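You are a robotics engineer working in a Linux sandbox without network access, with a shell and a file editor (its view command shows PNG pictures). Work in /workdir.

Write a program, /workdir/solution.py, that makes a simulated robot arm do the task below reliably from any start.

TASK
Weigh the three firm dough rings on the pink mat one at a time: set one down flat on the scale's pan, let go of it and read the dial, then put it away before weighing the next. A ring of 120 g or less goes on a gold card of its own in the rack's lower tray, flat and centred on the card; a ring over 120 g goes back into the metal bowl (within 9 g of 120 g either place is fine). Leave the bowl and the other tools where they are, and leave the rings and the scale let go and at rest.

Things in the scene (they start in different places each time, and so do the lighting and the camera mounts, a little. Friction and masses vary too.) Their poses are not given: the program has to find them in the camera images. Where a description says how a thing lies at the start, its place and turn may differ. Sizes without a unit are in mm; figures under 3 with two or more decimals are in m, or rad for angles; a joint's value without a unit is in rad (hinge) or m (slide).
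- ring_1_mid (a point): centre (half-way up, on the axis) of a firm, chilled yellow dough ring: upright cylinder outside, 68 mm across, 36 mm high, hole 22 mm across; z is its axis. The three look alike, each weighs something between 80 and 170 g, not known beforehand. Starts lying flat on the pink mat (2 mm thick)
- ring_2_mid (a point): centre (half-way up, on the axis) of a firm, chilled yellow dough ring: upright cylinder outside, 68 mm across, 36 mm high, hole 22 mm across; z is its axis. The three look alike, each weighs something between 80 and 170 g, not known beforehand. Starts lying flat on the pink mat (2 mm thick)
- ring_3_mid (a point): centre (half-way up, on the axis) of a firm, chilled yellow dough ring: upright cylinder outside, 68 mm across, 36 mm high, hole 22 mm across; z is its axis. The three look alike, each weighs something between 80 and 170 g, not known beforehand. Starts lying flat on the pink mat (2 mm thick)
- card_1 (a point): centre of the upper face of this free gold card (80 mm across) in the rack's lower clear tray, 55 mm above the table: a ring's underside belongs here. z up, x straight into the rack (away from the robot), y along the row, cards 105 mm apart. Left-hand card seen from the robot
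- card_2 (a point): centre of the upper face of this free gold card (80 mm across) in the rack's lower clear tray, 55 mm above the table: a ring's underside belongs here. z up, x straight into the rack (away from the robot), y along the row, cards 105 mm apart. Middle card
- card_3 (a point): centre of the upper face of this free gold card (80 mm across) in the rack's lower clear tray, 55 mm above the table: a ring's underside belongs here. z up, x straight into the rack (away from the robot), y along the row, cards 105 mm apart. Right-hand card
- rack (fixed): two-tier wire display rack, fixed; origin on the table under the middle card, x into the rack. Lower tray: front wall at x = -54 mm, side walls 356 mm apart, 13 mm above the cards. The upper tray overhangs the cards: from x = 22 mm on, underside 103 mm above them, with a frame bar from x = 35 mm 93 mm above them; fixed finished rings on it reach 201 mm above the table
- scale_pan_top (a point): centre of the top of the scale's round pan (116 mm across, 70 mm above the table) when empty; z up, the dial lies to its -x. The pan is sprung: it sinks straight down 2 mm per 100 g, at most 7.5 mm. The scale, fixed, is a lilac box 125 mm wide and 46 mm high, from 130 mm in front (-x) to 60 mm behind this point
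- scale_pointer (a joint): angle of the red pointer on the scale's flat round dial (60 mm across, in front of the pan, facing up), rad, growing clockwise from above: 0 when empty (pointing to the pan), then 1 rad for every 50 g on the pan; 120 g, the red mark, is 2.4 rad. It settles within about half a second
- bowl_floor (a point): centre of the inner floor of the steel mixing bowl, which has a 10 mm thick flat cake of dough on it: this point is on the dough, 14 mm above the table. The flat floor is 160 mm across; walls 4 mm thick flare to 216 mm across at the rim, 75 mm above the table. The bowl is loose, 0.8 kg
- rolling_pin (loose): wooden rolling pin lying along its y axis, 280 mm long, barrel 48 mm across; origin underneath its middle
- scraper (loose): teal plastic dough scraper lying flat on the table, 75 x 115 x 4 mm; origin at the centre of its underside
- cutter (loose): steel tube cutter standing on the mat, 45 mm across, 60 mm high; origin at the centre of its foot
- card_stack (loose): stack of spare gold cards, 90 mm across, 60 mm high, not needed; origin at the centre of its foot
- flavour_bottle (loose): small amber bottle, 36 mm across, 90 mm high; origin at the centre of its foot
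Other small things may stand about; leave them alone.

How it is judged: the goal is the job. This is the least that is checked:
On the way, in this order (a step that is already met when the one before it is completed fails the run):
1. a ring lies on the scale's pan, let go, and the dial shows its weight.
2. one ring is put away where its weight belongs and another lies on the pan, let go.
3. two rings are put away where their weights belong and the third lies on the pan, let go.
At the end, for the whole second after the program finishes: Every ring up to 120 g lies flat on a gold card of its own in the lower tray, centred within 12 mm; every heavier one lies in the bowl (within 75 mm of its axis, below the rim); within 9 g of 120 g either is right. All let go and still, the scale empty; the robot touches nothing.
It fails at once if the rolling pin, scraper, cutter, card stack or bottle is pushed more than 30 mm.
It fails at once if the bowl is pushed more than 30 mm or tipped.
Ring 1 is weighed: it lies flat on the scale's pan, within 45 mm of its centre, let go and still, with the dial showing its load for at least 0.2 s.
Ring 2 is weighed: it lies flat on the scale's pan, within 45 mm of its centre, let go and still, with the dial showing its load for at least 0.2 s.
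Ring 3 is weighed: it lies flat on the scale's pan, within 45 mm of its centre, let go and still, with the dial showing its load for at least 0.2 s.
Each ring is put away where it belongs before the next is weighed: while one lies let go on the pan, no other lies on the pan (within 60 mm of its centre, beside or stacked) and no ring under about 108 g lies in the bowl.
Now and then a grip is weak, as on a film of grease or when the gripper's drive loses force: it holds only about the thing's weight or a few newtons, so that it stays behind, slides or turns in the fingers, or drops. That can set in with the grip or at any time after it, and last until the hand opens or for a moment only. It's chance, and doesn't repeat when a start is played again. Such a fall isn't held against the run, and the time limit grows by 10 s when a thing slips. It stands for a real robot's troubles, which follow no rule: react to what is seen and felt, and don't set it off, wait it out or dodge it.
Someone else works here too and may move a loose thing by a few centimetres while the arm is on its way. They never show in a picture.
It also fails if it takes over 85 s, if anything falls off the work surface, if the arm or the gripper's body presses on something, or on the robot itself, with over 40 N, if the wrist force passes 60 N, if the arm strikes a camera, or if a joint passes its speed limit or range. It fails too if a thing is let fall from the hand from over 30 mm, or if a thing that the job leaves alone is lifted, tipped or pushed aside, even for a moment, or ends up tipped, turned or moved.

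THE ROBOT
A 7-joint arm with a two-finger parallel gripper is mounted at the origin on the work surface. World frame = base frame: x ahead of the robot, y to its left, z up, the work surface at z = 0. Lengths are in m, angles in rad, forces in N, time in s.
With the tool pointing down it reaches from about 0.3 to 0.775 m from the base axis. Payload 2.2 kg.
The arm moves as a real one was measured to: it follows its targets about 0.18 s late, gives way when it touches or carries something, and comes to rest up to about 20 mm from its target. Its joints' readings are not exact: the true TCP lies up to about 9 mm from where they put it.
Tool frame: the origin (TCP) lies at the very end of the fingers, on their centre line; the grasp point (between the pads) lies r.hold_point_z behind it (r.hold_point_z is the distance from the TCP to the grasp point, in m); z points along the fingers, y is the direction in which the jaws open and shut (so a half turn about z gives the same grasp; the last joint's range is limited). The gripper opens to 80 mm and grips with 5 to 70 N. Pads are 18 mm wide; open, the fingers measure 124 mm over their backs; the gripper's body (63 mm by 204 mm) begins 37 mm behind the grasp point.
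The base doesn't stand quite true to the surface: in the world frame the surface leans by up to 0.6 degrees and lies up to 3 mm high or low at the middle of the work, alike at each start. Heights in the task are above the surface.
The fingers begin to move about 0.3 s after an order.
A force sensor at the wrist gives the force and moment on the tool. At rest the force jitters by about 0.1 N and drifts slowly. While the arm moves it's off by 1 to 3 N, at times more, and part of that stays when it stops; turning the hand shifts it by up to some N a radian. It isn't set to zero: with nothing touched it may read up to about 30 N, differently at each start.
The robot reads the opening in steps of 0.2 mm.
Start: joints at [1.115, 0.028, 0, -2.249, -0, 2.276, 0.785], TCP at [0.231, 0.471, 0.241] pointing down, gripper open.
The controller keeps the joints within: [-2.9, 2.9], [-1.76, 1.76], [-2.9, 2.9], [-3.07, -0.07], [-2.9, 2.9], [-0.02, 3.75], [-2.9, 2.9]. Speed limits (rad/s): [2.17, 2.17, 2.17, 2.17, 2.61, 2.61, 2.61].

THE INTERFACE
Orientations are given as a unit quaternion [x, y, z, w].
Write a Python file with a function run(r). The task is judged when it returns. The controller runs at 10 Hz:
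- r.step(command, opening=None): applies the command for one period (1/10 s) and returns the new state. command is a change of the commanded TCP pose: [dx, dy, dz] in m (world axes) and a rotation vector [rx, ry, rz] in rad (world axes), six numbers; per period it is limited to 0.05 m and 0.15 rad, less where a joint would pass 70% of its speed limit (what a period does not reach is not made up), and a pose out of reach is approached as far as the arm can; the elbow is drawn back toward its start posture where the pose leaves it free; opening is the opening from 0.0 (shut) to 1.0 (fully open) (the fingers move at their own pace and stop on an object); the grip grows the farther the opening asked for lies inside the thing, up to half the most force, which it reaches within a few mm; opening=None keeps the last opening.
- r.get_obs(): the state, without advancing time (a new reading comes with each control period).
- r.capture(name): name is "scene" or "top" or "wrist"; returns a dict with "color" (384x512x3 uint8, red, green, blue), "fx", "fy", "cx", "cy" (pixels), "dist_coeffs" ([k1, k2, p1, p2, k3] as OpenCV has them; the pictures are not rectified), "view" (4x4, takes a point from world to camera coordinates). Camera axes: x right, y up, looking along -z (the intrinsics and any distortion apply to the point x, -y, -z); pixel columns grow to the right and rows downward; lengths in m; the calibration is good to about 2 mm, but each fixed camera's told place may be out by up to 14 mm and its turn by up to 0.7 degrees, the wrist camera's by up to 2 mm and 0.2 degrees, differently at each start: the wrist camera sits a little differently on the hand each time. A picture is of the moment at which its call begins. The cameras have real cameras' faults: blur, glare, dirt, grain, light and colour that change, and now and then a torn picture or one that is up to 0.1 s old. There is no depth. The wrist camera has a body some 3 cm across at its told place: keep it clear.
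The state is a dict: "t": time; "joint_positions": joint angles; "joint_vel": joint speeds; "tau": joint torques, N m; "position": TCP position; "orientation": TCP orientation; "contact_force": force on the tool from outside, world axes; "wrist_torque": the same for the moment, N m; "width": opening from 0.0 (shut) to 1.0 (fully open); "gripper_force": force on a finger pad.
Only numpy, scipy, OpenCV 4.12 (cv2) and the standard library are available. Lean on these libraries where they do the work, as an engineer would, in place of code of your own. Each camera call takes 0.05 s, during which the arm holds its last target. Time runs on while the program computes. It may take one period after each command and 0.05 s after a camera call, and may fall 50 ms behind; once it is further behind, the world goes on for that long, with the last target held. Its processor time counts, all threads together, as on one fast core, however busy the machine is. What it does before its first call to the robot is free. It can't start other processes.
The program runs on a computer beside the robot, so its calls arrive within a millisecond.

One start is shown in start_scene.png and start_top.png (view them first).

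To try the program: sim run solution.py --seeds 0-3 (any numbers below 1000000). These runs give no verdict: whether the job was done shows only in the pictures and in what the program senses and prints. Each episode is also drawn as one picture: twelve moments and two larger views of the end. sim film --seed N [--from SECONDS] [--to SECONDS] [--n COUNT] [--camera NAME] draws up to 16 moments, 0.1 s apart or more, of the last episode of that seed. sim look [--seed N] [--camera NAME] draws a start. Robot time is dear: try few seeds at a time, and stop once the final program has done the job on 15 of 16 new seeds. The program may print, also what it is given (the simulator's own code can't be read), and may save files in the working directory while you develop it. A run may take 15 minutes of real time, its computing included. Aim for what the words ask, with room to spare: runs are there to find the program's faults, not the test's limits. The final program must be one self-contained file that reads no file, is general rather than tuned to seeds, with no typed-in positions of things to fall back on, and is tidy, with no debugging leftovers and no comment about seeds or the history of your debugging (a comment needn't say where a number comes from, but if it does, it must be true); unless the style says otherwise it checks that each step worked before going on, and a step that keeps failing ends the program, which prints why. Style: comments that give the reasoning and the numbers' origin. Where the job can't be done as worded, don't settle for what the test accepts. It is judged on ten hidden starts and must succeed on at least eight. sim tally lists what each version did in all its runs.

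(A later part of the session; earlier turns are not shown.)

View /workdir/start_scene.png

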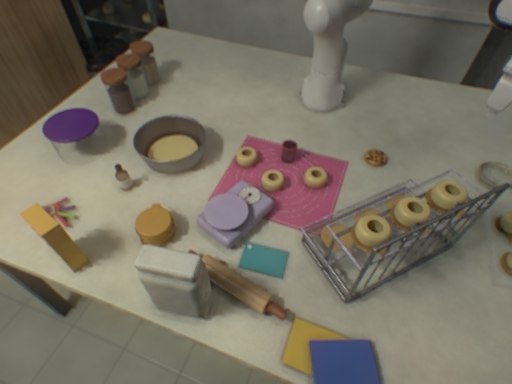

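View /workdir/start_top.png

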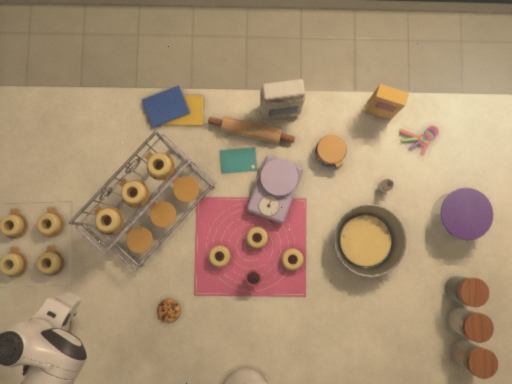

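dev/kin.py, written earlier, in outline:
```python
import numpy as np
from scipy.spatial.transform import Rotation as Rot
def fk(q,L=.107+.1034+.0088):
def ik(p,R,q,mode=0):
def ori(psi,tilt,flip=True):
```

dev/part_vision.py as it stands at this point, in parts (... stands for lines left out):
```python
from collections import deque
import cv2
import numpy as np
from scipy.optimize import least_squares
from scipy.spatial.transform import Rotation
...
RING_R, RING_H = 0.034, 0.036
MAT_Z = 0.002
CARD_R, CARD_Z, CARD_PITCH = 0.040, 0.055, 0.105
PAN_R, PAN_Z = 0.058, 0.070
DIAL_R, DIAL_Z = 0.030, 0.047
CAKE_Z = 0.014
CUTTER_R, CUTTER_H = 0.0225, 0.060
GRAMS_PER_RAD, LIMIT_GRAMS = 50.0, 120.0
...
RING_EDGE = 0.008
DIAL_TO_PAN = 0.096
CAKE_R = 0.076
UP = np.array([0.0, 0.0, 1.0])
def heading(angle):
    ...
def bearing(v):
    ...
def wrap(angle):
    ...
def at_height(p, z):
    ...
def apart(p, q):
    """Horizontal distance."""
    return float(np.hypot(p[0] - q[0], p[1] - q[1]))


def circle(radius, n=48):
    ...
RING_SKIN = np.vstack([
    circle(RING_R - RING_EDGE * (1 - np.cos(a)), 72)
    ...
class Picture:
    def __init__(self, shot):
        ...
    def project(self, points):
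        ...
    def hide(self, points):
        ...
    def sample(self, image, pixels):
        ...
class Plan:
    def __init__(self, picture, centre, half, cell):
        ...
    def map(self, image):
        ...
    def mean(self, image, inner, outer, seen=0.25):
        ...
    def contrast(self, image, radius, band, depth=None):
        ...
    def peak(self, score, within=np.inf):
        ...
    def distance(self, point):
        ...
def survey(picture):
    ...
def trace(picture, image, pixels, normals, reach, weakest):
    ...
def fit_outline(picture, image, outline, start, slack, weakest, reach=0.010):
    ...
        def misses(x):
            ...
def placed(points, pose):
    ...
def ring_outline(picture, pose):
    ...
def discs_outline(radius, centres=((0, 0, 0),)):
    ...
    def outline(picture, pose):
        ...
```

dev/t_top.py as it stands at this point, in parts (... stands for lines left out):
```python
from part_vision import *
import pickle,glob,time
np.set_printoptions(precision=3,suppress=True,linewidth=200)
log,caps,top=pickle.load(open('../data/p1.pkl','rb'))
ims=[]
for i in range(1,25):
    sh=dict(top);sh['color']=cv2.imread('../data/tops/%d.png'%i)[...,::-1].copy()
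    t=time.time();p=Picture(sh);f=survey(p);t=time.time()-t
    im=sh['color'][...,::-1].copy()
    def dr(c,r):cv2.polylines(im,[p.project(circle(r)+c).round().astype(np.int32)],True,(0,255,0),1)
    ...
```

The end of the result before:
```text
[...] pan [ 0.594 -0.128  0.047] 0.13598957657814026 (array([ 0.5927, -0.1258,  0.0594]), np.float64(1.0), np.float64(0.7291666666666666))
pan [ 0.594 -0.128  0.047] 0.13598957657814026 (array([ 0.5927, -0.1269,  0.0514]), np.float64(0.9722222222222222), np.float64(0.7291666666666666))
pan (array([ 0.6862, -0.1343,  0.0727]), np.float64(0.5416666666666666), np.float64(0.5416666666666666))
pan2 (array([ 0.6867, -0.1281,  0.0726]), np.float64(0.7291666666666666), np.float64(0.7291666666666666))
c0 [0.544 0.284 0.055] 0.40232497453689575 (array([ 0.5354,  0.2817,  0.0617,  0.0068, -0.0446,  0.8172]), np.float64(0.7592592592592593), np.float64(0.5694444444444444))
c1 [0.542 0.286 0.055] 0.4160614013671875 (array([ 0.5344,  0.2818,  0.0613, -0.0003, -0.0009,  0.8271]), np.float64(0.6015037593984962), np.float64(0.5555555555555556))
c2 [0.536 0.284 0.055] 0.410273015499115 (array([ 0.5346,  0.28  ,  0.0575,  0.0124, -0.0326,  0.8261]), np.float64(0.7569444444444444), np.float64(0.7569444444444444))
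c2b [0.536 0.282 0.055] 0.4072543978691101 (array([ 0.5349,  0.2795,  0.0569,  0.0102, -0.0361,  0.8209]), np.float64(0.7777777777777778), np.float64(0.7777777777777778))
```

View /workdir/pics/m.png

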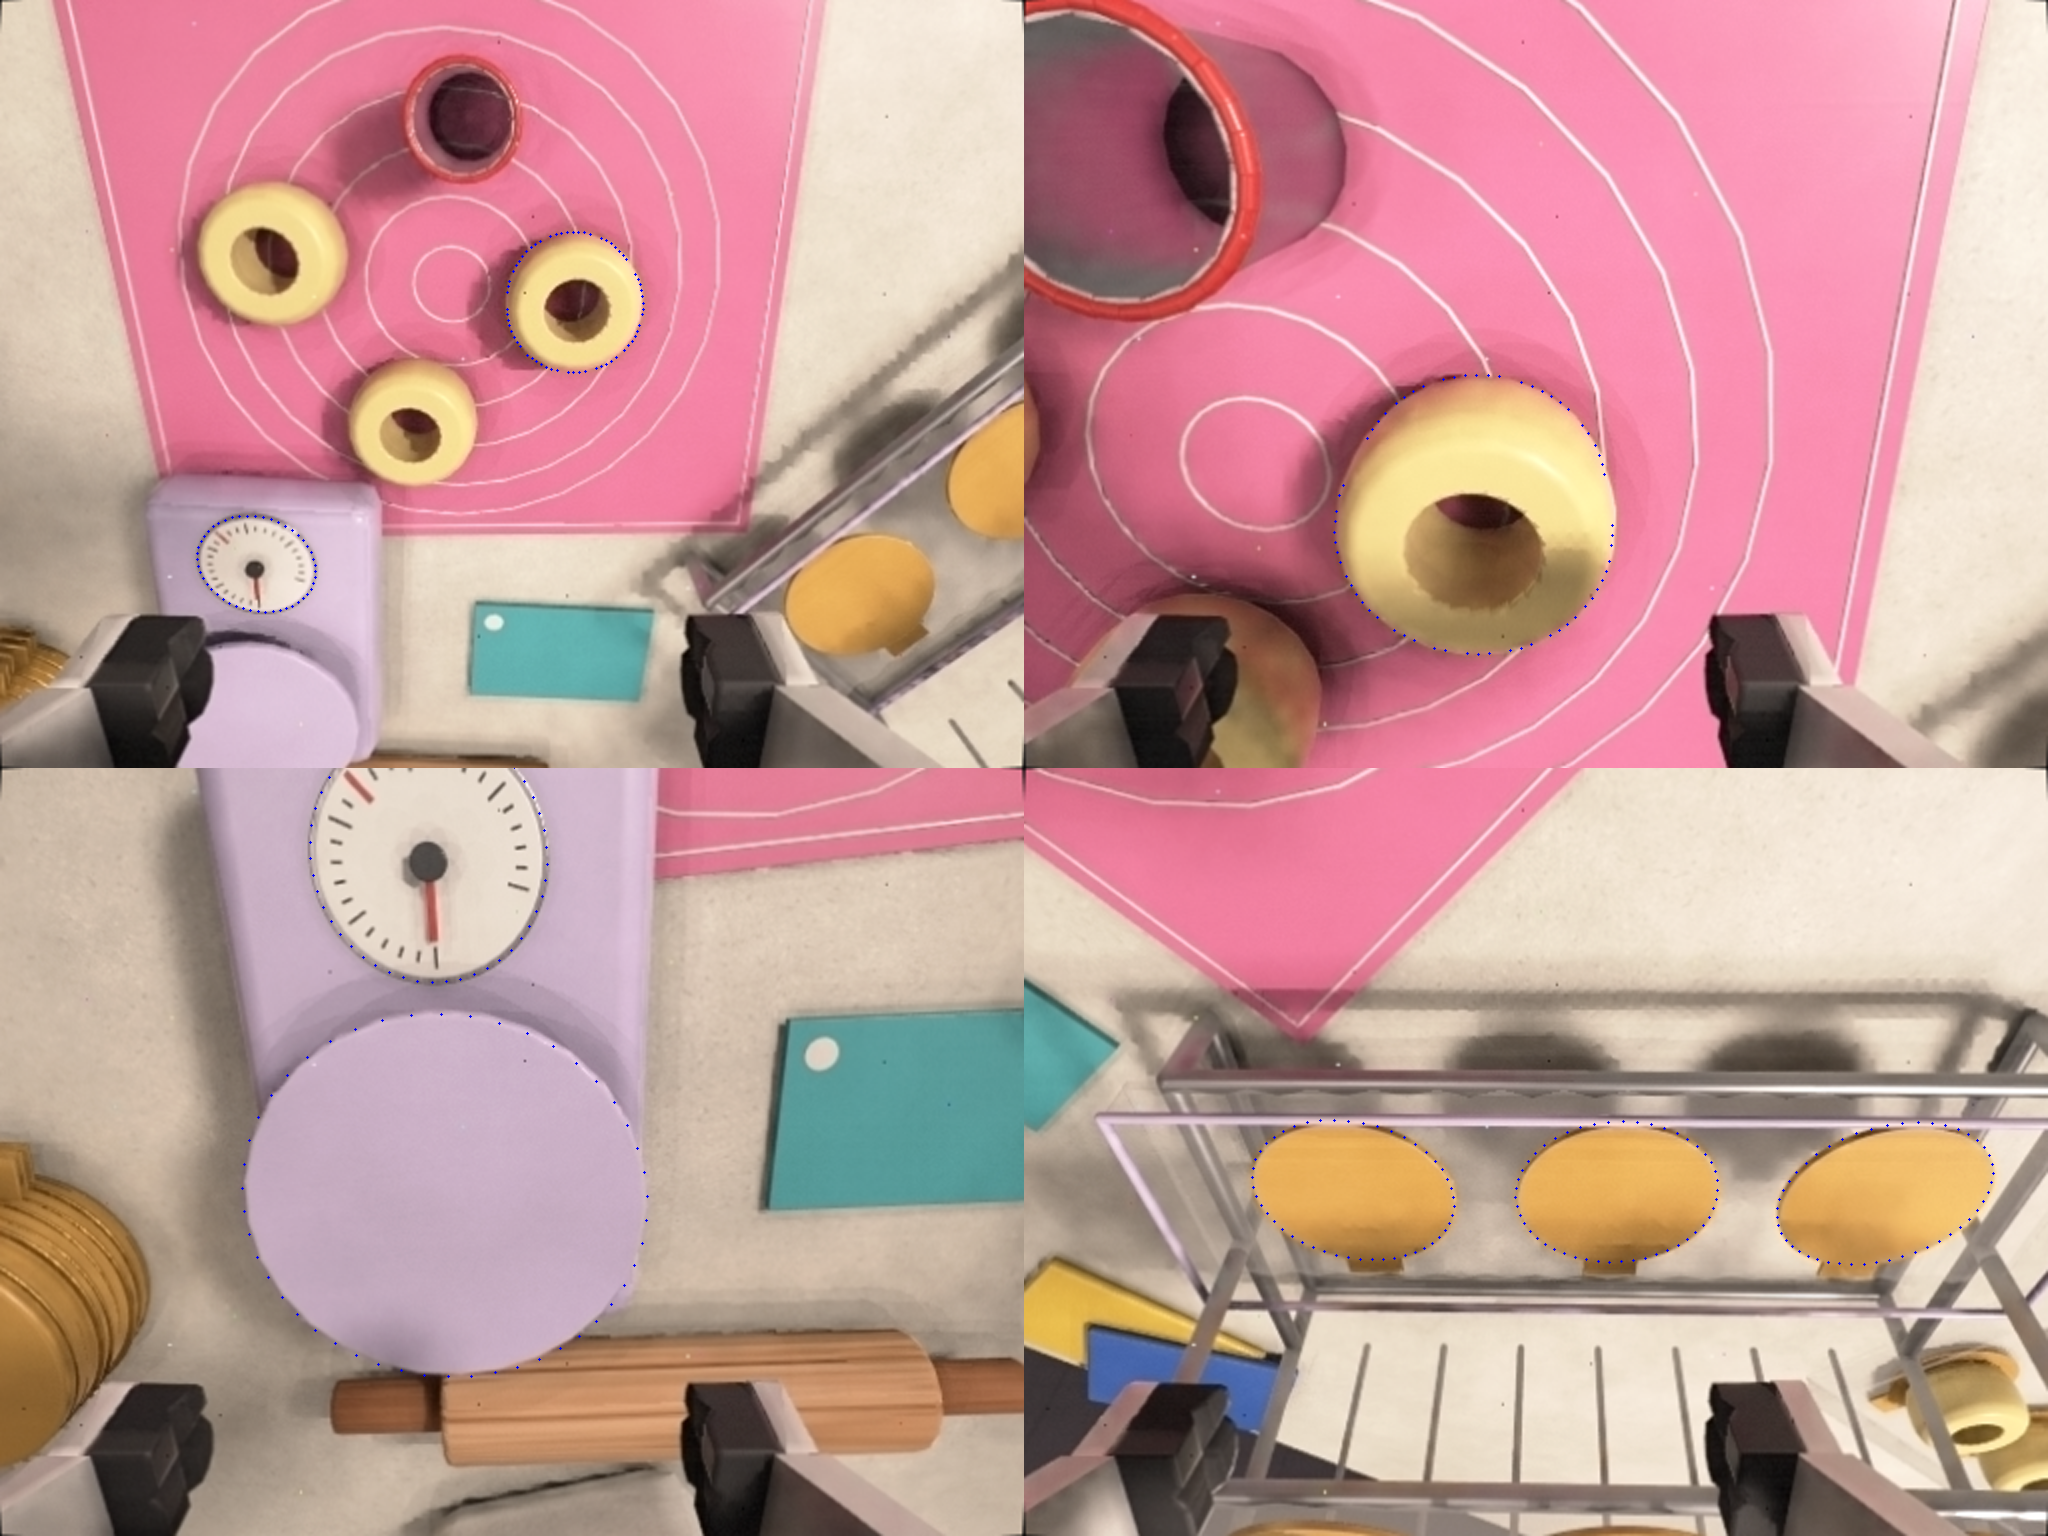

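```bash
cd /workdir; cat > solution.py <<'E'
"""Weigh three dough rings one at a time; light ones go on the rack's cards, heavy ones in the bowl.

The top camera gives the layout to a few centimetres.  The joint readings are off by an amount
that changes with the arm's posture, so every grasp and set-down is aimed with the wrist camera
from close by.  The hand works with its camera on the robot's side: there it looks straight at the
dial and stays out from under the rack's upper tray.  Rings are taken from the mat with the hand
upright, which needs the least room; a light ring is taken from the pan with the hand leaning
back, so that it can be put down flat under the overhang.
"""
from collections import deque

import cv2
import numpy as np
from scipy.optimize import least_squares
from scipy.spatial.transform import Rotation

cv2.setNumThreads(1)

# From the task description (m).
RING_R, RING_H = 0.034, 0.036
MAT_Z = 0.002
CARD_R, CARD_Z, CARD_PITCH = 0.040, 0.055, 0.105
TRAY_FRONT, TRAY_HALF = -0.054, 0.178
PAN_R, PAN_Z = 0.058, 0.070
SCALE_HALF, SCALE_FRONT, SCALE_BACK, SCALE_H = 0.0625, -0.130, 0.060, 0.046
DIAL_R = 0.030
CAKE_Z, BOWL_R, BOWL_H = 0.014, 0.108, 0.075
CUTTER_R, CUTTER_H = 0.0225, 0.060
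JAW_SPAN, FINGERS_HALF, BODY_HALF, BODY_BEHIND = 0.080, 0.062, (0.0315, 0.102), 0.037
GRAMS_PER_RAD, LIMIT_GRAMS, PAN_SINK_PER_GRAM = 50.0, 120.0, 0.00002

# Measured in wrist pictures (m).
RING_EDGE = 0.011       # radius to which a ring's outer edges are rounded
DIAL_Z = 0.049          # height of the dial's face
DIAL_TO_PAN = 0.095
CAKE_R = 0.076          # the dough on the bowl's floor

# The body's upper face must pass the upper tray's edge (x = 22 mm, 103 mm above the cards).  A
# lean of 27 degrees leaves about 25 mm there and keeps the body's lower edge above rings on the
# next cards; much more would take joint 6 to its limit.
LEAN = np.radians(27)
# Grasp point above the ring's underside.  Upright it is high, so that the body stays above the
# bowl's rim (14 + 29 + 37 > 75 mm) and the cutter; leaning, the pads lie wholly on the ring.
GRIP_UPRIGHT, GRIP_LEANING = 0.029, 0.023
# A carried ring's underside clears the bowl's rim, the highest thing on its way, by 20 mm.
CARRY_Z = BOWL_H + 0.020
# Joint 7 meets its limit when the hand is turned 31 degrees left of the arm's direction.
MOST_LEFT = np.radians(22)

UP = np.array([0.0, 0.0, 1.0])


class Setback(Exception):
    """A step did not work; the ring has to be found again and the step repeated."""


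class GiveUp(Exception):
    """The job cannot be finished."""


# ---------------------------------------------------------------------------------- geometry

def heading(angle):
    return np.array([np.cos(angle), np.sin(angle), 0.0])


def bearing(v):
    return float(np.arctan2(v[1], v[0]))


def wrap(angle):
    return (angle + np.pi) % (2 * np.pi) - np.pi


def at_height(p, z):
    return np.array([p[0], p[1], z])


def apart(p, q):
    """Horizontal distance."""
    return float(np.hypot(p[0] - q[0], p[1] - q[1]))


def local(points, origin, yaw):
    """Points in the level frame that has this origin and x direction."""
    return Rotation.from_euler("z", -yaw).apply(points - origin)


def circle(radius, n=48):
    a = np.linspace(0, 2 * np.pi, n, endpoint=False)
    return radius * np.c_[np.cos(a), np.sin(a), np.zeros(n)]


def box(xs, ys, zs):
    return np.array([(x, y, z) for x in xs for y in ys for z in zs])


def placed(points, pose):
    """Points of a thing whose pose is (x, y, z) or (x, y, z, rotation vector)."""
    return pose[:3] + (points if len(pose) == 3 else Rotation.from_rotvec(pose[3:]).apply(points))


def attitude(yaw, lean):
    """Jaws level, camera toward -heading(yaw), fingertips leaning toward +heading(yaw)."""
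    return Rotation.from_euler("ZY", [yaw, np.pi - lean])


# Points on a ring's outside, about its centre.
RING_SKIN = np.vstack([
    circle(RING_R - RING_EDGE * (1 - np.cos(a)), 72)
    + side * UP * (RING_H / 2 - RING_EDGE * (1 - np.sin(a)))
    for side in (-1, 1) for a in np.linspace(0, np.pi / 2, 6)])


# ------------------------------------------------------------------------------------ vision

class Picture:
    """An undistorted picture as logarithms of colour ratios, which shadows hardly change and a
    colour cast only offsets: `red` is log(R/G), `yellow` is log(G/B), `light` is log(G)."""

    def __init__(self, shot):
        camera = np.array([[shot["fx"], 0, shot["cx"]], [0, shot["fy"], shot["cy"]], [0, 0, 1]])
        self.focal = shot["fx"]
        self.matrix = camera @ np.diag([1, -1, -1]) @ np.asarray(shot["view"])[:3]
        self.eye = np.linalg.inv(shot["view"])[:3, 3]
        rgb = cv2.undistort(shot["color"], camera, np.asarray(shot["dist_coeffs"], float))
        rgb = cv2.GaussianBlur(rgb.astype(np.float32), (0, 0), 0.8)
        # The offset keeps grain in dark places from looking like colour.
        r, g, b = cv2.split(cv2.log(rgb + float(0.05 * rgb.mean() + 1)))
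        self.red, self.yellow, self.light = r - g, g - b, g
        self.valid = np.zeros(g.shape, np.uint8)
        self.valid[4:-4, 4:-4] = 1

    def project(self, points):
        h = points @ self.matrix[:, :3].T + self.matrix[:, 3]
        return h[..., :2] / np.maximum(h[..., 2:], 1e-3)

    def hide(self, points):
        """Ignore the part of the picture that the convex hull of these points covers."""
        pixels = np.clip(self.project(points), -3000, 3000).astype(np.int32)
        cv2.fillConvexPoly(self.valid, cv2.convexHull(pixels), 0)

    @staticmethod
    def sample(image, pixels):
        return cv2.remap(image, pixels.astype(np.float32), None, cv2.INTER_LINEAR)


class Plan:
    """A picture laid out on a level square grid, where round things have their true size."""

    def __init__(self, picture, centre, half, cell=0.002):
        ticks = np.arange(-round(half / cell), round(half / cell) + 1) * cell
        x, y = np.meshgrid(ticks, ticks, indexing="ij")
        self.cell = cell
        self.points = np.dstack([x, y, 0 * x]) + centre
        self.radius = np.hypot(x, y)
        self.pixels = picture.project(self.points)
        self.valid = self.map(picture.valid).astype(np.float32)

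    def map(self, image):
        return Picture.sample(image, self.pixels)

    def mean(self, image, inner, outer):
        """Mean over an annulus about each grid point; NaN where too little of it is in view."""
        n = int(outer / self.cell) + 1
        d = np.hypot(*np.mgrid[-n:n + 1, -n:n + 1]) * self.cell
        kernel = ((d >= inner) & (d <= outer)).astype(np.float32)
        total, share = (cv2.filter2D(m, -1, kernel / kernel.sum(), borderType=cv2.BORDER_CONSTANT)
                        for m in (self.map(image) * self.valid, self.valid))
        return total / np.where(share > 0.25, share, np.nan)

    def contrast(self, image, radius, inside, outside):
        """How much higher the image is just inside a circle than just outside."""
        return self.mean(image, radius - inside, radius) - self.mean(image, radius, radius + outside)

    def distance(self, point):
        return np.linalg.norm(self.points[..., :2] - point[:2], axis=2)

    def peak(self, score, within=np.inf):
        score = np.where((self.radius <= within) & np.isfinite(score), score, -np.inf)
        best = np.unravel_index(np.argmax(score), score.shape)
        return self.points[best].copy(), float(score[best])

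    def peaks(self, score, count, spacing, weakest, within=np.inf):
        score, found = score.copy(), []
        for _ in range(count):
            place, strength = self.peak(score, within)
            if strength < weakest:
                break
            found.append(place)
            score[self.distance(place) < spacing] = np.nan
        return found


def survey(picture):
    """Rough places of everything from the top camera, or None if something is not seen.

    The thresholds are at most about half of the weakest scores found in sample pictures.
    """
    def workspace(z):
        return Plan(picture, np.array([0.5, 0.0, z]), 0.6, 0.004)

    # Most of the workspace is bare grey table, so its median colour is the colour cast.
    plan = workspace(0.0)
    red, yellow = (c - np.median(plan.map(c)[plan.valid > 0]) for c in (picture.red, picture.yellow))
    pink = np.clip(np.minimum(red, -2 * yellow), 0, 0.3)
    gold = np.clip(np.minimum(yellow, 2.5 * red), 0, 0.4)
    # Lilac is mildly blue; the mat is too red for it and the purple lid too blue.
    lilac = np.clip(np.minimum(-yellow, 0.55 + yellow) - 0.8 * np.maximum(np.abs(red) - 0.1, 0), 0, 0.15)

    plan = workspace(MAT_Z + RING_H)
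    score = plan.mean(yellow - red, 0.016, 0.030) - plan.mean(yellow - red, 0.038, 0.050)
    score[~(plan.mean(pink, 0.038, 0.060) > 0.06)] = np.nan
    rings = [p - UP * RING_H / 2 for p in plan.peaks(score, 3, 2 * RING_R, 0.15)]

    plan = workspace(CAKE_Z)
    bowl, bowl_score = plan.peak(plan.mean(np.clip(yellow - red, 0, 0.2), 0, CAKE_R)
                                 + 0.2 * plan.contrast(picture.light, CAKE_R, 0.012, 0.012))

    plan = workspace(PAN_Z)
    pan, pan_score = plan.peak(plan.mean(lilac, 0, PAN_R))
    plan = Plan(picture, at_height(pan, DIAL_Z), 0.2)
    dial, dial_score = plan.peak(0.2 * plan.contrast(picture.light, DIAL_R, 0.02, 0.012)
                                 - plan.contrast(lilac, DIAL_R, DIAL_R, 0.012), DIAL_TO_PAN + 0.03)

    # The free cards are three gold discs in a row; finished rings differ by their dark holes.
    plan = workspace(CARD_Z)
    hole = plan.mean(picture.light, 0.018, 0.032) - plan.mean(picture.light, 0, 0.012)
    score = np.nan_to_num(plan.contrast(gold, CARD_R, CARD_R, 0.014) - 0.5 * np.maximum(hole, 0))
    rows = []
    for angle in np.radians(np.arange(0, 180, 2)):
        dx, dy, _ = heading(angle) * CARD_PITCH / plan.cell
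        ends = [cv2.warpAffine(score, np.array([[1, 0, k * dy], [0, 1, k * dx]]), score.shape)
                for k in (-1, 1)]
        weakest = np.minimum(score, np.minimum(*ends))
        rows.append((*plan.peak(weakest + 0.3 * (score + sum(ends))), angle))
    rack, rack_score, angle = max(rows, key=lambda row: row[1])
    into = angle - np.pi / 2
    if heading(into) @ rack < 0:
        into = wrap(into + np.pi)

    if len(rings) < 3 or bowl_score < 0.09 or pan_score < 0.07 or dial_score < 0.05 or rack_score < 0.2:
        return None
    return rings, bowl, dial, bearing(pan - dial), rack, into


def ring_outline(picture, pose):
    """The points of a ring that form its silhouette, and the outward directions in the picture."""
    normals = circle(1.0, 64)[:, :2]
    return RING_SKIN[(picture.project(placed(RING_SKIN, pose)) @ normals.T).argmax(axis=0)], normals


def disc_outline(radius, centres=((0, 0, 0),)):
    """The same kind of function for level discs seen from above."""
    rim = circle(radius, 64)
    points = np.vstack([rim + centre for centre in centres])
    ahead = points + 0.01 * np.tile(np.cross(UP, rim), (len(centres), 1))

    def outline(picture, pose):
        along = picture.project(placed(ahead, pose)) - picture.project(placed(points, pose))
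        along /= np.linalg.norm(along, axis=1, keepdims=True) + 1e-9
        return points, np.c_[-along[:, 1], along[:, 0]]
    return outline


def trace(picture, image, pixels, normals, reach, weakest):
    """Where the image falls most steeply along each normal, which of those places are real edges,
    and which of the starting pixels are in view."""
    steps = np.arange(-reach - 2, reach + 2.1, 0.5)
    lines = pixels[:, None] + steps[:, None] * normals[:, None]
    values = picture.sample(image, lines)
    valid = picture.sample(picture.valid, lines) > 0
    fall = np.where(valid[:, :-8] & valid[:, 8:], values[:, :-8] - values[:, 8:], 0)
    seen = valid[:, len(steps) // 2]
    edges = pixels + steps[4:-4][fall.argmax(axis=1), None] * normals
    return edges, seen & (fall.max(axis=1) > weakest), seen


def fit_outline(picture, image, outline, start, slack, weakest, reach, agreement=0.55):
    """Pose that lays a thing's outline on the edges of `image` (high inside, low outside).

    The thing's known size gives its distance.  `slack` is, for each number of the pose, the
    departure from `start` that costs as much as one pixel; 0 holds it fixed.  Returns None unless
    the share `agreement` of the outline in view is found.
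    """
    start, slack = np.asarray(start, float), np.asarray(slack, float)
    free = np.eye(len(start))[slack > 0] * slack
    x = np.zeros(len(free))
    scale = picture.focal / np.linalg.norm(start[:3] - picture.eye)
    for span in (reach, 0.6 * reach, 0.003, 0.002):
        pose = start + x @ free
        points, normals = outline(picture, pose)
        edges, good, seen = trace(picture, image, picture.project(placed(points, pose)), normals,
                                  max(3, round(span * scale)), weakest)
        if good.sum() < 12:
            return None

        def misses(x):
            pixels = picture.project(placed(points[good], start + x @ free))
            return ((pixels - edges[good]) * normals[good]).sum(axis=1)

        x = least_squares(lambda x: np.r_[misses(x), x], x, loss="cauchy",
                          f_scale=max(1.0, 0.25 * span * scale), max_nfev=8).x
    hits = (np.abs(misses(x)) < max(1.5, 0.001 * scale)).sum()
    return start + x @ free if hits >= max(12, agreement * seen.sum()) else None


def find_rings(picture, centre, within, count=1):
    """Centres of up to `count` rings that lie flat within this distance, nearest first."""
    plan = Plan(picture, centre, within + 0.05)
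    score = plan.contrast(picture.yellow, RING_R + 0.002, 0.018, 0.010)
    fits = (fit_outline(picture, picture.yellow, ring_outline, place, (0.02, 0.02, 0.005), 0.06, 0.008)
            for place in plan.peaks(score, count, 0.05, 0.1, within))
    return sorted((fit for fit in fits if fit is not None), key=lambda fit: apart(fit, centre))


def find_cutter(picture, centre, within):
    """The cutter, by its thin red rim."""
    plan = Plan(picture, at_height(centre, MAT_Z + CUTTER_H), within + 0.04, 0.0015)
    warm = picture.red + picture.yellow
    beside = np.maximum(plan.mean(warm, 0.014, 0.019), plan.mean(warm, 0.027, 0.032))
    place, strength = plan.peak(plan.mean(warm, 0.021, 0.025) - beside, within)
    return place if strength > 0.12 else None


def read_dial(picture, dial, scale_yaw):
    """(grams, dial centre, scale direction), or None if the dial cannot be read."""
    plan = Plan(picture, dial, 0.08)
    place, _ = plan.peak(plan.contrast(picture.yellow, DIAL_R + 0.001, 0.02, 0.01), 0.035)
    dial = fit_outline(picture, picture.light, disc_outline(DIAL_R), place, (0.02, 0.02, 0.005), 0.08, 0.003)
    if dial is None:
        return None

    def reddest(angles, radii, height):
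        rays = np.array([heading(a) for a in angles])
        pixels = picture.project(dial + height * UP + rays[:, None] * radii[:, None])
        redness = picture.sample(picture.red, pixels).mean(axis=1)
        redness -= np.median(redness)
        best = redness.argmax()
        off = wrap(angles - angles[best])
        weights = np.maximum(redness - redness[best] / 2, 0) * (np.abs(off) < 0.3)
        return angles[best] + weights @ off / (weights.sum() + 1e-9), redness[best]

    # The pointer is read against the red 120 g mark, so the scale's direction need only be rough.
    # The mark lies outside the pointer's tip; the pointer stands a little above the face.
    limit = LIMIT_GRAMS / GRAMS_PER_RAD
    mark, mark_red = reddest(scale_yaw - limit + np.arange(-0.4, 0.4, 0.01), np.linspace(0.023, 0.027, 5), 0)
    pointer, pointer_red = reddest(np.arange(0, 2 * np.pi, 0.01), np.linspace(0.008, 0.018, 11), 0.002)
    if min(mark_red, pointer_red) < 0.1:
        return None
    return LIMIT_GRAMS + GRAMS_PER_RAD * wrap(mark - pointer), dial, wrap(mark + limit)


# --------------------------------------------------------------------------------------- arm

class Arm:
    """Moves the grasp point.  A pose is (x, y, z, yaw, lean).

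    The arm follows its commands two periods late.  What the measured pose still lacks beyond that
    (joint friction, load, motion lost at a speed limit) is kept as a bias and added to the commands.
    """
    # Per period; these keep the joints below the speed at which the controller drops motion.
    SPEED, TURN, TIP = 0.030, 0.125, 0.05
    KNOCK = 15.0    # N of sudden force: far above the sensor's 1 to 3 N error, far below 40 N

    def __init__(self, robot):
        self.robot = robot
        self.state = robot.get_obs()
        tcp, turn = self.measured()
        self.pose = np.r_[self.point, wrap(bearing(-turn.apply([1, 0, 0]))), 0.0]
        self.sent = deque([(tcp, turn)] * 3, maxlen=3)
        self.bias, self.turn_bias = np.zeros(3), np.zeros(3)
        self.force_zero = self.force
        self.opening = 1.0
        self.holding = False

    def measured(self):
        return np.array(self.state["position"]), Rotation.from_quat(self.state["orientation"])

    @property
    def point(self):
        tcp, turn = self.measured()
        return tcp - turn.apply(UP) * self.robot.hold_point_z

    @property
    def force(self):
        return np.array(self.state["contact_force"])

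    @property
    def gap(self):
        return self.state["width"] * JAW_SPAN

    def tick(self, pose=None, gain=0.25):
        if pose is not None:
            self.pose = np.array(pose, float)
        turn = attitude(*self.pose[3:])
        tcp = self.pose[:3] + turn.apply(UP) * self.robot.hold_point_z + self.bias
        turn = Rotation.from_rotvec(self.turn_bias) * turn
        last_tcp, last_turn = self.sent[-1]
        self.state = self.robot.step(np.r_[tcp - last_tcp, (turn * last_turn.inv()).as_rotvec()], self.opening)
        self.sent.append((tcp, turn))
        tcp, turn = self.measured()
        self.bias += gain * (self.sent[0][0] - tcp - self.bias)
        # The wrist joints stick by about a degree; chasing that would only stir the position.
        lack = (self.sent[0][1] * turn.inv()).as_rotvec() - self.turn_bias
        self.turn_bias += 0.5 * gain * (lack - np.clip(lack, -0.015, 0.015))
        if self.holding and self.gap < 2 * RING_R - 0.008:
            self.holding = False
            raise Setback("the ring slipped from the fingers")

    def move(self, *poses, speed=SPEED, blend=4, knock=KNOCK):
        """Through the poses, corners rounded over `blend` periods; backs off if it hits something."""
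        corners = np.array([self.pose, *poses])
        legs = np.diff(corners, axis=0)
        periods = np.max([np.linalg.norm(legs[:, :3], axis=1) / speed, np.abs(legs[:, 3]) / self.TURN,
                          np.abs(legs[:, 4]) / self.TIP], axis=0) + 1e-6
        times = np.r_[0, np.cumsum(periods)]
        ticks = np.arange(2 - blend, np.ceil(times[-1]) + blend)
        path = np.array([np.convolve(np.interp(ticks, times, column), np.ones(blend) / blend, "valid")
                         for column in corners.T]).T
        done = [self.pose]
        self.force_zero = self.force
        for pose in path:
            self.tick(pose)
            done.append(pose)
            if np.linalg.norm(self.force - self.force_zero) > knock:
                for earlier in done[-4:-9:-1] or done[:1]:
                    self.tick(earlier, gain=0)
                raise Setback("the hand met something")
            # The sensor's zero wanders as the hand turns.
            self.force_zero += 0.1 * (self.force - self.force_zero)

    def settle(self, tolerance=0.002, periods=10):
        """Wait until the arm is still and this close; errors across the jaws count most."""
        for n in range(periods):
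            before = self.point
            self.tick(gain=0.25 if n < 2 else 0.5)
            error = local(self.point, self.pose[:3], self.pose[3]) * (0.7, 1.0, 0.7)
            if n >= 1 and np.abs(error).max() < tolerance and np.linalg.norm(self.point - before) < 0.0015:
                return

    def wait(self, periods):
        for _ in range(periods):
            self.tick(gain=0)

    def grip(self):
        self.opening = 0.6      # 20 mm inside the ring, which gives the full grip
        self.wait(4)
        for _ in range(8):
            before = self.gap
            self.wait(1)
            if abs(self.gap - before) < 0.0005 and self.state["gripper_force"] > 5:
                break
        if abs(self.gap - 2 * RING_R) > 0.005:
            raise Setback(f"the fingers closed to {1000 * self.gap:.0f} mm, not on a ring")
        self.holding = True

    def release(self):
        self.holding, self.opening = False, 1.0
        for _ in range(12):
            if self.gap > JAW_SPAN - 0.004:
                return
            self.wait(1)

    def set_down(self, pose, overrun):
        """Sink toward the pose, and at most `overrun` beyond, until the ring is felt to rest."""
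        start, zero = self.pose.copy(), self.force[2]
        for z in np.arange(start[2], pose[2] - overrun, -0.0035)[1:]:
            self.tick(np.r_[pose[:2], z, pose[3:]], gain=0.25 if z > pose[2] else 0)
            # A ring weighs at most 1.7 N, so 3 N means that it is pressed on its support.
            if self.force[2] - zero > 3.0:
                self.pose[2] = self.point[2]
                return True
        for _ in range(2):
            self.wait(1)
            if self.force[2] - zero > 3.0:
                self.pose[2] = self.point[2]
                return True
        return False

    def look(self):
        """A wrist picture with the fingers masked out."""
        picture = Picture(self.robot.capture("wrist"))
        tcp, turn = self.measured()
        for side in (-1, 1):
            inner = self.gap / 2 - 0.002
            finger = np.vstack([box((-0.011, 0.011), (side * inner, side * (inner + 0.019)), (0.002,)),
                                box((-0.014, 0.014), (side * inner, side * (inner + 0.032)), (-0.045,))])
            picture.hide(tcp + turn.apply(finger))
        return picture

    def see(self, find, what, tries=4):
        """Repeat `find(picture)` until it succeeds, since a picture may be torn or blurred."""
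        for _ in range(tries):
            found = find(self.look())
            if found is not None:
                return found
            self.wait(1)
        raise Setback(f"{what} is not to be seen")


# --------------------------------------------------------------------------------------- job

def pose_at(point, yaw, lean=0.0, z=None):
    return np.r_[point[:2], point[2] if z is None else z, yaw, lean]


def reachable(yaw, point):
    return min(yaw, bearing(point) + MOST_LEFT)


class Job:
    def __init__(self, robot):
        self.arm = Arm(robot)
        for _ in range(6):
            layout = survey(Picture(robot.capture("top")))
            if layout is not None:
                break
        else:
            raise GiveUp("the top camera does not show three rings, scale, bowl and cards")
        self.waiting, self.bowl, self.dial, self.scale_yaw, self.rack, self.rack_yaw = layout
        self.cutter = None
        self.free_cards = [0, 1, -1]    # steps to the left of the middle card
        self.in_bowl = 0
        self.ring = None                # centre of the ring being handled, as last seen

    def say(self, text):
        print(f"{self.arm.state['t']:5.1f} s  {text}")

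    @property
    def pan(self):
        return self.dial + DIAL_TO_PAN * heading(self.scale_yaw) + UP * (PAN_Z - DIAL_Z)

    def card(self, index):
        return self.rack + index * CARD_PITCH * heading(self.rack_yaw + np.pi / 2)

    # Looking round

    def measure_rack(self):
        """The cards can only be seen whole while the hand is empty, so they are measured first."""
        spot = self.rack - 0.07 * heading(self.rack_yaw)
        self.arm.move(pose_at(spot, reachable(self.rack_yaw, spot), z=0.25))
        self.arm.settle(0.01)

        def find(picture):
            plan = Plan(picture, self.rack, 0.11)
            place, _ = plan.peak(plan.contrast(picture.yellow, CARD_R, 0.02, 0.01), 0.05)
            row = disc_outline(CARD_R, [(0, k * CARD_PITCH, 0) for k in (-1, 0, 1)])
            return fit_outline(picture, picture.yellow, row, np.r_[place, 0, 0, self.rack_yaw],
                               (0.02, 0.02, 0.005, 0, 0, 0.05), 0.06, 0.008, 0.4)

        fit = self.arm.see(find, "the row of cards")
        self.rack, self.rack_yaw = fit[:3], fit[5]

    def measure_mat(self):
        """Find the rings and the cutter; the rings also show how far out the top camera is."""
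        centre = np.mean(self.waiting, axis=0)
        yaw = bearing(centre)
        self.arm.move(pose_at(centre - 0.07 * heading(yaw), yaw, z=0.25))
        self.arm.settle(0.01)

        def find(picture):
            rings = find_rings(picture, centre, 0.18, 3)
            self.cutter = find_cutter(picture, centre, 0.22)
            return rings if len(rings) == 3 else None

        rings = self.arm.see(find, "one of the rings")
        shifts = [min(rings, key=lambda ring: apart(ring, old)) - old for old in self.waiting]
        shift = at_height(np.median(shifts, axis=0), 0)
        self.waiting, self.dial, self.bowl = rings, self.dial + shift, self.bowl + shift

    # Picking up

    def room(self, ring, yaw):
        """The least gap between the open upright hand at this ring and the things round it."""
        things = [circle(RING_R) + other + UP * RING_H / 2 for other in self.waiting]
        things.append(circle(PAN_R) + self.pan)
        things.append(circle(BOWL_R, 96) + at_height(self.bowl, BOWL_H))
        if self.cutter is not None:
            things.append(circle(CUTTER_R + 0.002) + self.cutter)
        for origin, turn, xs, half, z in (
                (self.pan, self.scale_yaw, (SCALE_FRONT, SCALE_BACK), SCALE_HALF, SCALE_H),
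                (self.rack, self.rack_yaw, (TRAY_FRONT - 0.005, 0.06), TRAY_HALF + 0.005, CARD_Z + 0.013)):
            top = box(np.linspace(*xs, 16), np.linspace(-half, half, 30), (0,))
            things.append(placed(top, np.r_[origin[:2], z, 0, 0, turn]))
        things = [thing for thing in things if apart(thing.mean(axis=0), ring) > 0.02]
        points = local(np.vstack(things), ring + UP * (GRIP_UPRIGHT - RING_H / 2), yaw)
        gaps = []
        for half, bottom in (((0.012, FINGERS_HALF), -0.009), (BODY_HALF, BODY_BEHIND)):
            outside = np.c_[np.abs(points[:, :2]) - half, bottom - points[:, 2]]
            gaps.append(np.linalg.norm(np.maximum(outside, 0), axis=1).min())
        return min(gaps)

    def best_grasp(self, ring):
        """(merit, yaw): up to 20 mm of room counts, then the least turning of the hand."""
        turns = np.arange(MOST_LEFT, MOST_LEFT - np.pi, -np.radians(8))
        return max((min(self.room(ring, bearing(ring) + turn), 0.020) - 0.003 * abs(turn), bearing(ring) + turn)
                   for turn in turns)

    def sight_ring(self, within):
        """Update the ring's place, and those of its neighbours: any of them may have been moved."""
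        def find(picture):
            rings = find_rings(picture, self.ring, within, 2)
            rings = [ring for ring in rings
                     if all(apart(ring, other) > apart(ring, self.ring) for other in self.waiting)]
            if rings and within > 0.05:
                self.waiting = [(find_rings(picture, other, 0.05) or [other])[0] for other in self.waiting]
                if self.cutter is not None:
                    cutter = find_cutter(picture, self.cutter, 0.06)
                    self.cutter = self.cutter if cutter is None else cutter
            return rings[0] if rings else None

        self.ring = self.arm.see(find, "the ring")

    def grasp(self, yaw, lean):
        """From a place where the ring is in view: aim from just above it, close in and grip."""
        arm = self.arm
        rise = UP * ((GRIP_LEANING if lean else GRIP_UPRIGHT) - RING_H / 2)
        back = -0.032 * attitude(yaw, lean).apply(UP)
        for _ in range(4):
            aim = self.ring
            arm.move(pose_at(aim + rise + back, yaw, lean), speed=0.02, blend=3)
            arm.settle(0.003)
            self.sight_ring(0.05)
            # The open jaws leave 6 mm on each side of the ring.
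            miss = local(self.ring + rise + back, arm.point, yaw)
            if abs(miss[1]) < 0.004 and np.linalg.norm(miss) < 0.010:
                break
        else:
            raise Setback("the hand does not come to rest over the ring")
        arm.move(pose_at(self.ring + rise + 0.6 * back, yaw, lean), pose_at(self.ring + rise, yaw, lean),
                 speed=0.007, blend=2, knock=8)
        arm.settle(0.002, 5)
        self.hang = arm.point - (self.ring - UP * RING_H / 2)
        self.hang -= (self.hang @ heading(yaw + np.pi / 2)) * heading(yaw + np.pi / 2)
        self.hang = local(self.hang, 0, yaw)
        arm.grip()

    def carrying(self, underside, yaw, z=None):
        """The hand's pose that puts the held ring's underside at this place."""
        underside = underside if z is None else at_height(underside, z)
        return pose_at(underside + local(self.hang, 0, -yaw), yaw, self.arm.pose[4])

    def lifted(self):
        pose = self.arm.pose.copy()
        pose[2] = max(pose[2] + 0.02, CARRY_Z + self.hang[2])
        return pose

    def pick_upright(self):
        arm = self.arm
        _, yaw = self.best_grasp(self.ring)
        height = max(0.125, self.ring[2] + 0.07)
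        arm.move(pose_at(self.ring, yaw, z=height))
        arm.settle(0.01)
        self.sight_ring(0.07)
        merit, better = self.best_grasp(self.ring)
        if self.room(self.ring, yaw) < min(merit, 0.012) - 0.002:
            yaw = better
            arm.move(pose_at(self.ring, yaw, z=height))
        self.grasp(yaw, 0.0)

    def look_past_ring(self, find):
        """Wrap a finder so that it ignores the held ring."""
        def masked(picture):
            yaw = self.arm.pose[3]
            centre = self.arm.point - local(self.hang, 0, -yaw) + UP * RING_H / 2
            picture.hide(1.1 * RING_SKIN + centre)
            return find(picture)
        return masked

    # Weighing

    def put_on_pan(self):
        arm, yaw = self.arm, reachable(self.scale_yaw, self.pan)
        arm.move(self.lifted(), self.carrying(self.pan, yaw, CARRY_Z),
                 self.carrying(self.pan + 0.012 * UP, yaw))
        arm.settle(0.005)
        felt = arm.set_down(self.carrying(self.pan, yaw), 0.012)
        self.say(f"pan felt {felt} dz {1000 * (arm.point[2] - self.hang[2] - self.pan[2]):.1f}")
        arm.release()
        self.ring = self.pan + UP * RING_H / 2

    def weigh(self):
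        """Back off to where dial and ring are both in view and read until the pointer stands still."""
        arm, yaw = self.arm, reachable(self.scale_yaw, self.pan)
        arm.move(pose_at(self.pan - 0.032 * heading(yaw) + 0.075 * UP, yaw), speed=0.02, blend=3)
        arm.settle(0.01)
        last = None
        for _ in range(8):
            grams, self.dial, self.scale_yaw = arm.see(
                lambda picture: read_dial(picture, self.dial, self.scale_yaw), "the dial")
            if last is not None and abs(grams - last) < 2:
                break
            last = grams
            arm.wait(2)
        else:
            raise Setback("the pointer does not come to rest")
        self.sight_ring(0.05)
        # Rings weigh 80 to 170 g; anything else means that the ring is not wholly on the pan.
        if not 72 < grams < 178 or apart(self.ring, self.pan) > 0.035:
            raise Setback(f"the ring does not lie properly on the pan (dial: {grams:.0f} g)")
        return grams

    # Putting away

    def put_on_card(self):
        arm, index = self.arm, self.free_cards[0]
        # Turning the hand a little toward the arm's own direction spares joint 7.
        yaw = max(reachable(self.rack_yaw, self.card(index)), self.rack_yaw - np.radians(5))
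        into = heading(yaw)
        # The ring crosses the 13 mm front wall and waits short of the card, which keeps the body
        # clear of the upper tray while the hand is high.
        arm.move(self.lifted(), self.carrying(self.card(index) - 0.08 * into, yaw, CARRY_Z))
        arm.move(self.carrying(self.card(index) - 0.04 * into + 0.030 * UP, yaw),
                 self.carrying(self.card(index) - 0.012 * into + 0.025 * UP, yaw), speed=0.015, blend=3, knock=10)
        arm.settle(0.004)
        card = arm.see(self.look_past_ring(lambda picture: self.find_card(picture, self.card(index))), "the card")
        self.say(f"card shift {np.round(1000 * local(card, self.card(index), yaw), 1)}")
        arm.move(self.carrying(card + 0.010 * UP, yaw), speed=0.008, blend=2, knock=8)
        arm.settle(0.002, 6)
        felt = arm.set_down(self.carrying(card, yaw), 0.008)
        self.say(f"card felt {felt} dz {1000 * (arm.point[2] - self.hang[2] - card[2]):.1f}")
        arm.release()
        self.ring = card + UP * RING_H / 2
        arm.move(pose_at(arm.pose[:3] - 0.05 * attitude(yaw, LEAN).apply(UP), yaw, LEAN), speed=0.015, blend=3)
        arm.settle(0.01)
        arm.look()
        arm.move(pose_at(card - 0.09 * into + 0.085 * UP, yaw, LEAN / 2))
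        self.free_cards.pop(0)

    def find_card(self, picture, card):
        """A card from its near edge alone; its height is known, so it only moves sideways."""
        wall = box((TRAY_FRONT - 0.004, TRAY_FRONT + 0.003), (-0.06, 0.06), (0.010, 0.016))
        picture.hide(placed(wall, np.r_[card, 0, 0, self.rack_yaw]))
        return fit_outline(picture, picture.yellow, disc_outline(CARD_R), card, (0.02, 0.02, 0.001), 0.06, 0.012)

    def put_in_bowl(self):
        arm = self.arm
        # Three places 120 degrees apart, 43 mm from the axis, hold three rings side by side.  With
        # the jaws along the wall the fingers stay clear of it and of the other rings.
        yaw = bearing(self.bowl) + np.radians((15, -45, -105))[self.in_bowl]
        side = 0.042 * heading(yaw) * (1, -1, 1)[self.in_bowl]
        arm.move(self.lifted(), self.carrying(self.bowl, yaw, CARRY_Z))
        arm.settle(0.01)

        def find(picture):
            image = picture.light + picture.yellow
            plan = Plan(picture, self.bowl, 0.16)
            place, _ = plan.peak(plan.contrast(image, CAKE_R, 0.012, 0.008), 0.07)
            return fit_outline(picture, image, disc_outline(CAKE_R), place, (0.02, 0.02, 0.002), 0.1, 0.005, 0.4)

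        bowl = arm.see(self.look_past_ring(find), "the bowl")
        self.say(f"bowl shift {np.round(1000 * (bowl - self.bowl), 1)}")
        self.bowl = bowl
        place = bowl + side
        arm.move(self.carrying(place, yaw, 0.07), self.carrying(place + 0.012 * UP, yaw), speed=0.018, blend=3, knock=8)
        arm.settle(0.004)
        felt = arm.set_down(self.carrying(place, yaw), 0.008)
        self.say(f"bowl felt {felt} dz {1000 * (arm.point[2] - self.hang[2] - place[2]):.1f}")
        arm.release()
        self.ring = place + UP * RING_H / 2
        arm.move(pose_at(place, yaw, z=0.125), speed=0.02, blend=3)
        arm.settle(0.01)
        arm.look()
        self.in_bowl += 1

    def handle(self):
        self.pick_upright()
        self.put_on_pan()
        grams = self.weigh()
        self.say(f"the ring weighs {grams:.0f} g")
        yaw = reachable(self.scale_yaw, self.pan)
        if grams <= LIMIT_GRAMS:
            self.grasp(yaw, LEAN)
            self.put_on_card()
        else:
            self.grasp(yaw, 0.0)
            self.put_in_bowl()

    def run(self):
        self.measure_rack()
        self.measure_mat()
        while self.waiting:
            easiest = np.argmax([self.best_grasp(ring)[0] for ring in self.waiting])
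            self.ring = self.waiting.pop(easiest)
            self.handle()
        self.say("all three rings are weighed and put away")


def run(r):
    try:
        Job(r).run()
    except (GiveUp, Setback) as reason:
        print(f"Stopped: {reason}")
E
cat > dev/tail.py <<'E'


_run = run
def run(r):
    import pickle, time, traceback
    np.set_printoptions(precision=4, suppress=True, linewidth=200)
    steps, shots = [], []
    import sys
    class W:
        hold_point_z = r.hold_point_z
        o = None
        def get_obs(s):
            s.o = r.get_obs(); return s.o
        def step(s, c, op=None):
            arm = sys._getframe(1).f_locals['self']
            op = INJECT(arm, op, sys._getframe(1)) if 'INJECT' in globals() else op
            s.o = r.step(c, op)
            f = sys._getframe(2); names = []
            while f and len(names) < 3: names.append(f.f_code.co_name); f = f.f_back
            steps.append((s.o, arm.pose.copy(), arm.bias.copy(), op, names)); return s.o
        def capture(s, n):
            c = r.capture(n)
            f = sys._getframe(1); names = []; job = None
            while f:
                names.append(f.f_code.co_name); x = f.f_locals.get('self')
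                if isinstance(x, Job): job = x
                f = f.f_back
            shots.append((n, c, s.o, names[:5], {k: (list(v) if isinstance(v, list) else v) for k, v in vars(job).items() if k != 'arm'})); return c
    try: _run(W())
    except Exception: print(traceback.format_exc())
    finally:
        name = '/workdir/data/r%d.pkl' % (time.time() * 10 % 1e6); print(name)
        pickle.dump((steps, shots), open(name, 'wb'))
E
cat > dev/go.sh <<'E'
cd /workdir; cat solution.py dev/tail.py $2 > dev/logged.py; sim run dev/logged.py --seeds $1
E
cat > dev/show.py <<'E'
import pickle,sys,cv2,numpy as np
np.set_printoptions(precision=3,suppress=True,linewidth=220)
steps,shots=pickle.load(open('/workdir/data/r%s.pkl'%sys.argv[1],'rb'))
mode=sys.argv[2];t0=float(sys.argv[3]) if len(sys.argv)>3 else 0;t1=float(sys.argv[4]) if len(sys.argv)>4 else 999
from scipy.spatial.transform import Rotation as R
if mode=='s':
    for o,p,b,op,n in steps:
        if t0<=o['t']<=t1:
            g=o['position']-R.from_quat(o['orientation']).apply([0,0,.0088])
            print('%.2f'%o['t'],p,'e',((g-p[:3])*1e3).round(1),'b',(b*1e3).round(0),'F',o['contact_force'].round(1),'w%.1f g%.0f'%(o['width']*80,o['gripper_force']),*([o['joint_positions'].round(2)] if len(sys.argv)>5 else []),'/'.join(n[:2]))
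else:
    ims=[]
    for i,(n,c,o,names,st) in enumerate(shots):
        if t0<=o['t']<=t1:
            im=c['color'][...,::-1].copy();cv2.putText(im,'%d %.1f %s'%(i,o['t'],'/'.join(x for x in names if x not in('look','see'))),(3,14),0,.5,(255,0,0),1);ims.append(im)
    w=4 if len(ims)<=16 else 5
    ims+=[ims[0]*0]*(-len(ims)%w);m=np.vstack([np.hstack(ims[i:i+w]) for i in range(0,len(ims),w)])
    if w>4:m=cv2.resize(m,None,fx=.75,fy=.75,interpolation=cv2.INTER_AREA)
    cv2.imwrite('/workdir/pics/m.png',m)
E
cd dev; python3 - <<'E'
import sys;sys.path.insert(0,'..')
from solution import *
import pickle,time
log,caps,top=pickle.load(open('../data/p1.pkl','rb'));d={c[0]:c for c in caps}
L=survey(Picture(top));print(L)
p=Picture(d['mat'][2]);c=np.mean(L[0],0)
t=time.time();print(find_rings(p,c,.18,3),find_cutter(p,c,.22),time.time()-t)
print(read_dial(p,L[2],L[3]))
print(attitude(.3,.4).as_matrix());from kin import ori;print(ori(.3,.4))
for c in caps:
    o=c[1];T=np.eye(4);T[:3,:3]=Rotation.from_quat(o['orientation']).as_matrix();T[:3,3]=o['position'];M=np.linalg.inv(T)@np.linalg.inv(c[2]['view']);print(c[0],M[:3,3].round(4),Rotation.from_matrix(M[:3,:3]).as_rotvec().round(4))
E
```

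```text
([array([0.452, 0.052, 0.02 ]), array([ 0.428, -0.092,  0.02 ]), array([ 0.516, -0.032,  0.02 ])], array([ 0.456, -0.388,  0.014]), array([ 0.59 , -0.118,  0.049]), -0.06965457372856829, array([0.536, 0.284, 0.055]), np.float64(0.8028514559173918))
[array([ 0.52403192, -0.0421543 ,  0.02564383]), array([0.45980663, 0.04292131, 0.02059136]), array([ 0.43303936, -0.1042562 ,  0.02409655])] [ 0.37233333 -0.0075      0.062     ] 0.1180119514465332
None
[[-8.79923176e-01 -2.95520207e-01  3.72025552e-01]
 [-2.72192135e-01  9.55336489e-01  1.15080989e-01]
 [-3.89418342e-01  6.93889390e-18 -9.21060994e-01]]
[[-0.87992318 -0.29552021  0.37202555]
 [-0.27219214  0.95533649  0.11508099]
 [-0.38941834  0.         -0.92106099]]
mat [ 0.0843  0.0109 -0.0929] [2.005  2.0054 0.399 ]
ring [ 0.0843  0.0109 -0.0929] [2.005  2.0054 0.399 ]
ring2 [ 0.0843  0.0109 -0.0929] [2.005  2.0054 0.399 ]
pan [ 0.0843  0.0109 -0.0929] [2.005  2.0054 0.399 ]
pan2 [ 0.0844  0.0109 -0.0929] [2.005  2.0054 0.399 ]
pan3 [ 0.0844  0.0109 -0.0929] [2.005  2.0054 0.399 ]
c0 [ 0.0844  0.0109 -0.0929] [2.005  2.0054 0.399 ]
c1 [ 0.0843  0.0109 -0.0929] [2.005  2.0054 0.399 ]
c2 [ 0.0843  0.0109 -0.0929] [2.005  2.0054 0.399 ]
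c2b [ 0.0844  0.0109 -0.0929] [2.005  2.0054 0.399 ]
```

```bash
cd /workdir/dev; python3 - <<'E'
import sys;sys.path.insert(0,'..')
from solution import *
import pickle,time
log,caps,top=pickle.load(open('../data/p1.pkl','rb'));d={c[0]:c for c in caps}
L=survey(Picture(top));ims=[]
for n in('mat','pan'):
    p=Picture(d[n][2]);plan=Plan(p,L[2],.08)
    place,_=plan.peak(plan.contrast(p.yellow, DIAL_R + 0.001, 0.02, 0.01), 0.035)
    f=fit_outline(p,p.light,disc_outline(DIAL_R),place,(0.02, 0.02, 0.005), 0.08, 0.003);print(place,f,read_dial(p,L[2],L[3]))
    pl=Plan(p,f,.04,.0002);r=pl.map(p.red);print(r.max(),np.median(r));ims+= [np.clip(r*400,0,255),np.exp(pl.map(p.light))*.9]
cv2.imwrite('../pics/m.png',np.hstack(ims))
E
```

View /workdir/pics/m.png

```text
[ 0.598 -0.13   0.049] [ 0.59643979 -0.12913195  0.05176936] None
0.32586503 0.11316483
[ 0.594 -0.128  0.049] [ 0.59266634 -0.1269593   0.05149546] (np.float64(-0.9563207728111252), array([ 0.59266634, -0.1269593 ,  0.05149546]), np.float64(-0.0839690037785843))
0.58293104 0.06321934
[ WARN:0@0.734] global loadsave.cpp:1063 imwrite_ Unsupported depth image for selected encoder is fallbacked to CV_8U.
```

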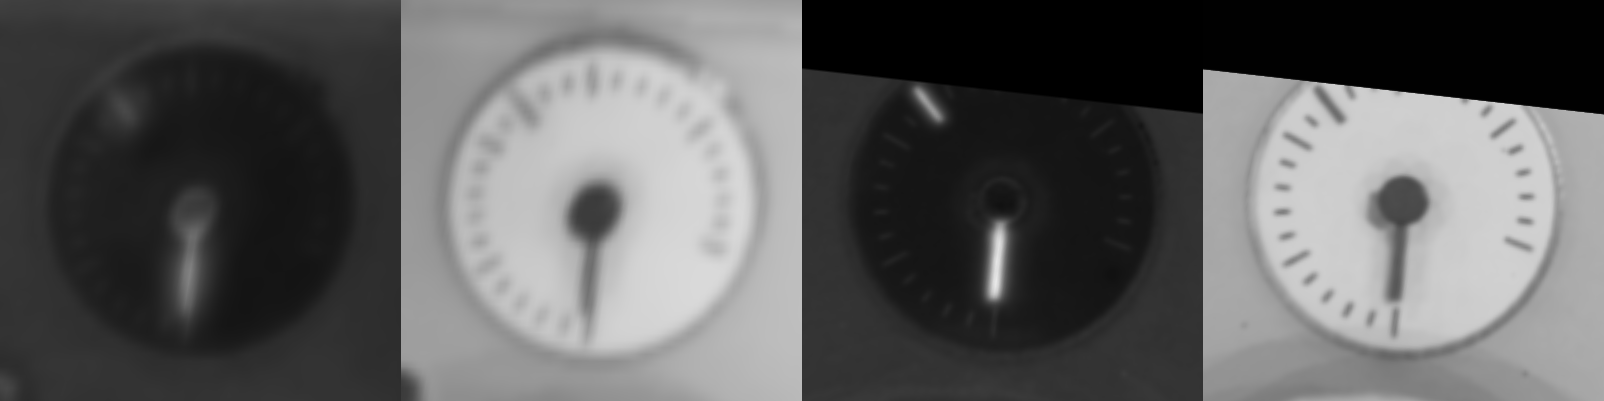

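```bash
cd /workdir; sed -i 's/np.linspace(0.023, 0.027, 5)/np.linspace(0.022, 0.026, 5)/' solution.py; bash dev/go.sh 0
```

```text
seed 0: ran (66.33 s, 0.28 s of it while the program computed)
  peaks (forces smoothed over 0.04 s; joint_speed as a share of its limit): {'wrist_N': 4.1, 'joint_speed': 0.6}
  printed:
     11.6 s  pan felt False dz 0.1
     13.6 s  the ring weighs 160 g
     18.3 s  bowl shift [-10.5   4.1  12.1]
     20.4 s  bowl felt False dz -2.1
     30.3 s  pan felt False dz -2.3
     32.3 s  the ring weighs 117 g
     39.9 s  card shift [ 3.7 10.  -2.4]
     41.3 s  card felt True dz 2.3
     51.3 s  pan felt False dz -0.6
     53.2 s  the ring weighs 112 g
     61.0 s  card shift [ 3.7 11.4 -0.5]
     62.5 s  card felt True dz 1.1
     65.0 s  all three rings are weighed and put away
    /workdir/data/r229772.pkl
seed 0 drawn, picture: /workdir/pics/film_3_0.png
1 run
```

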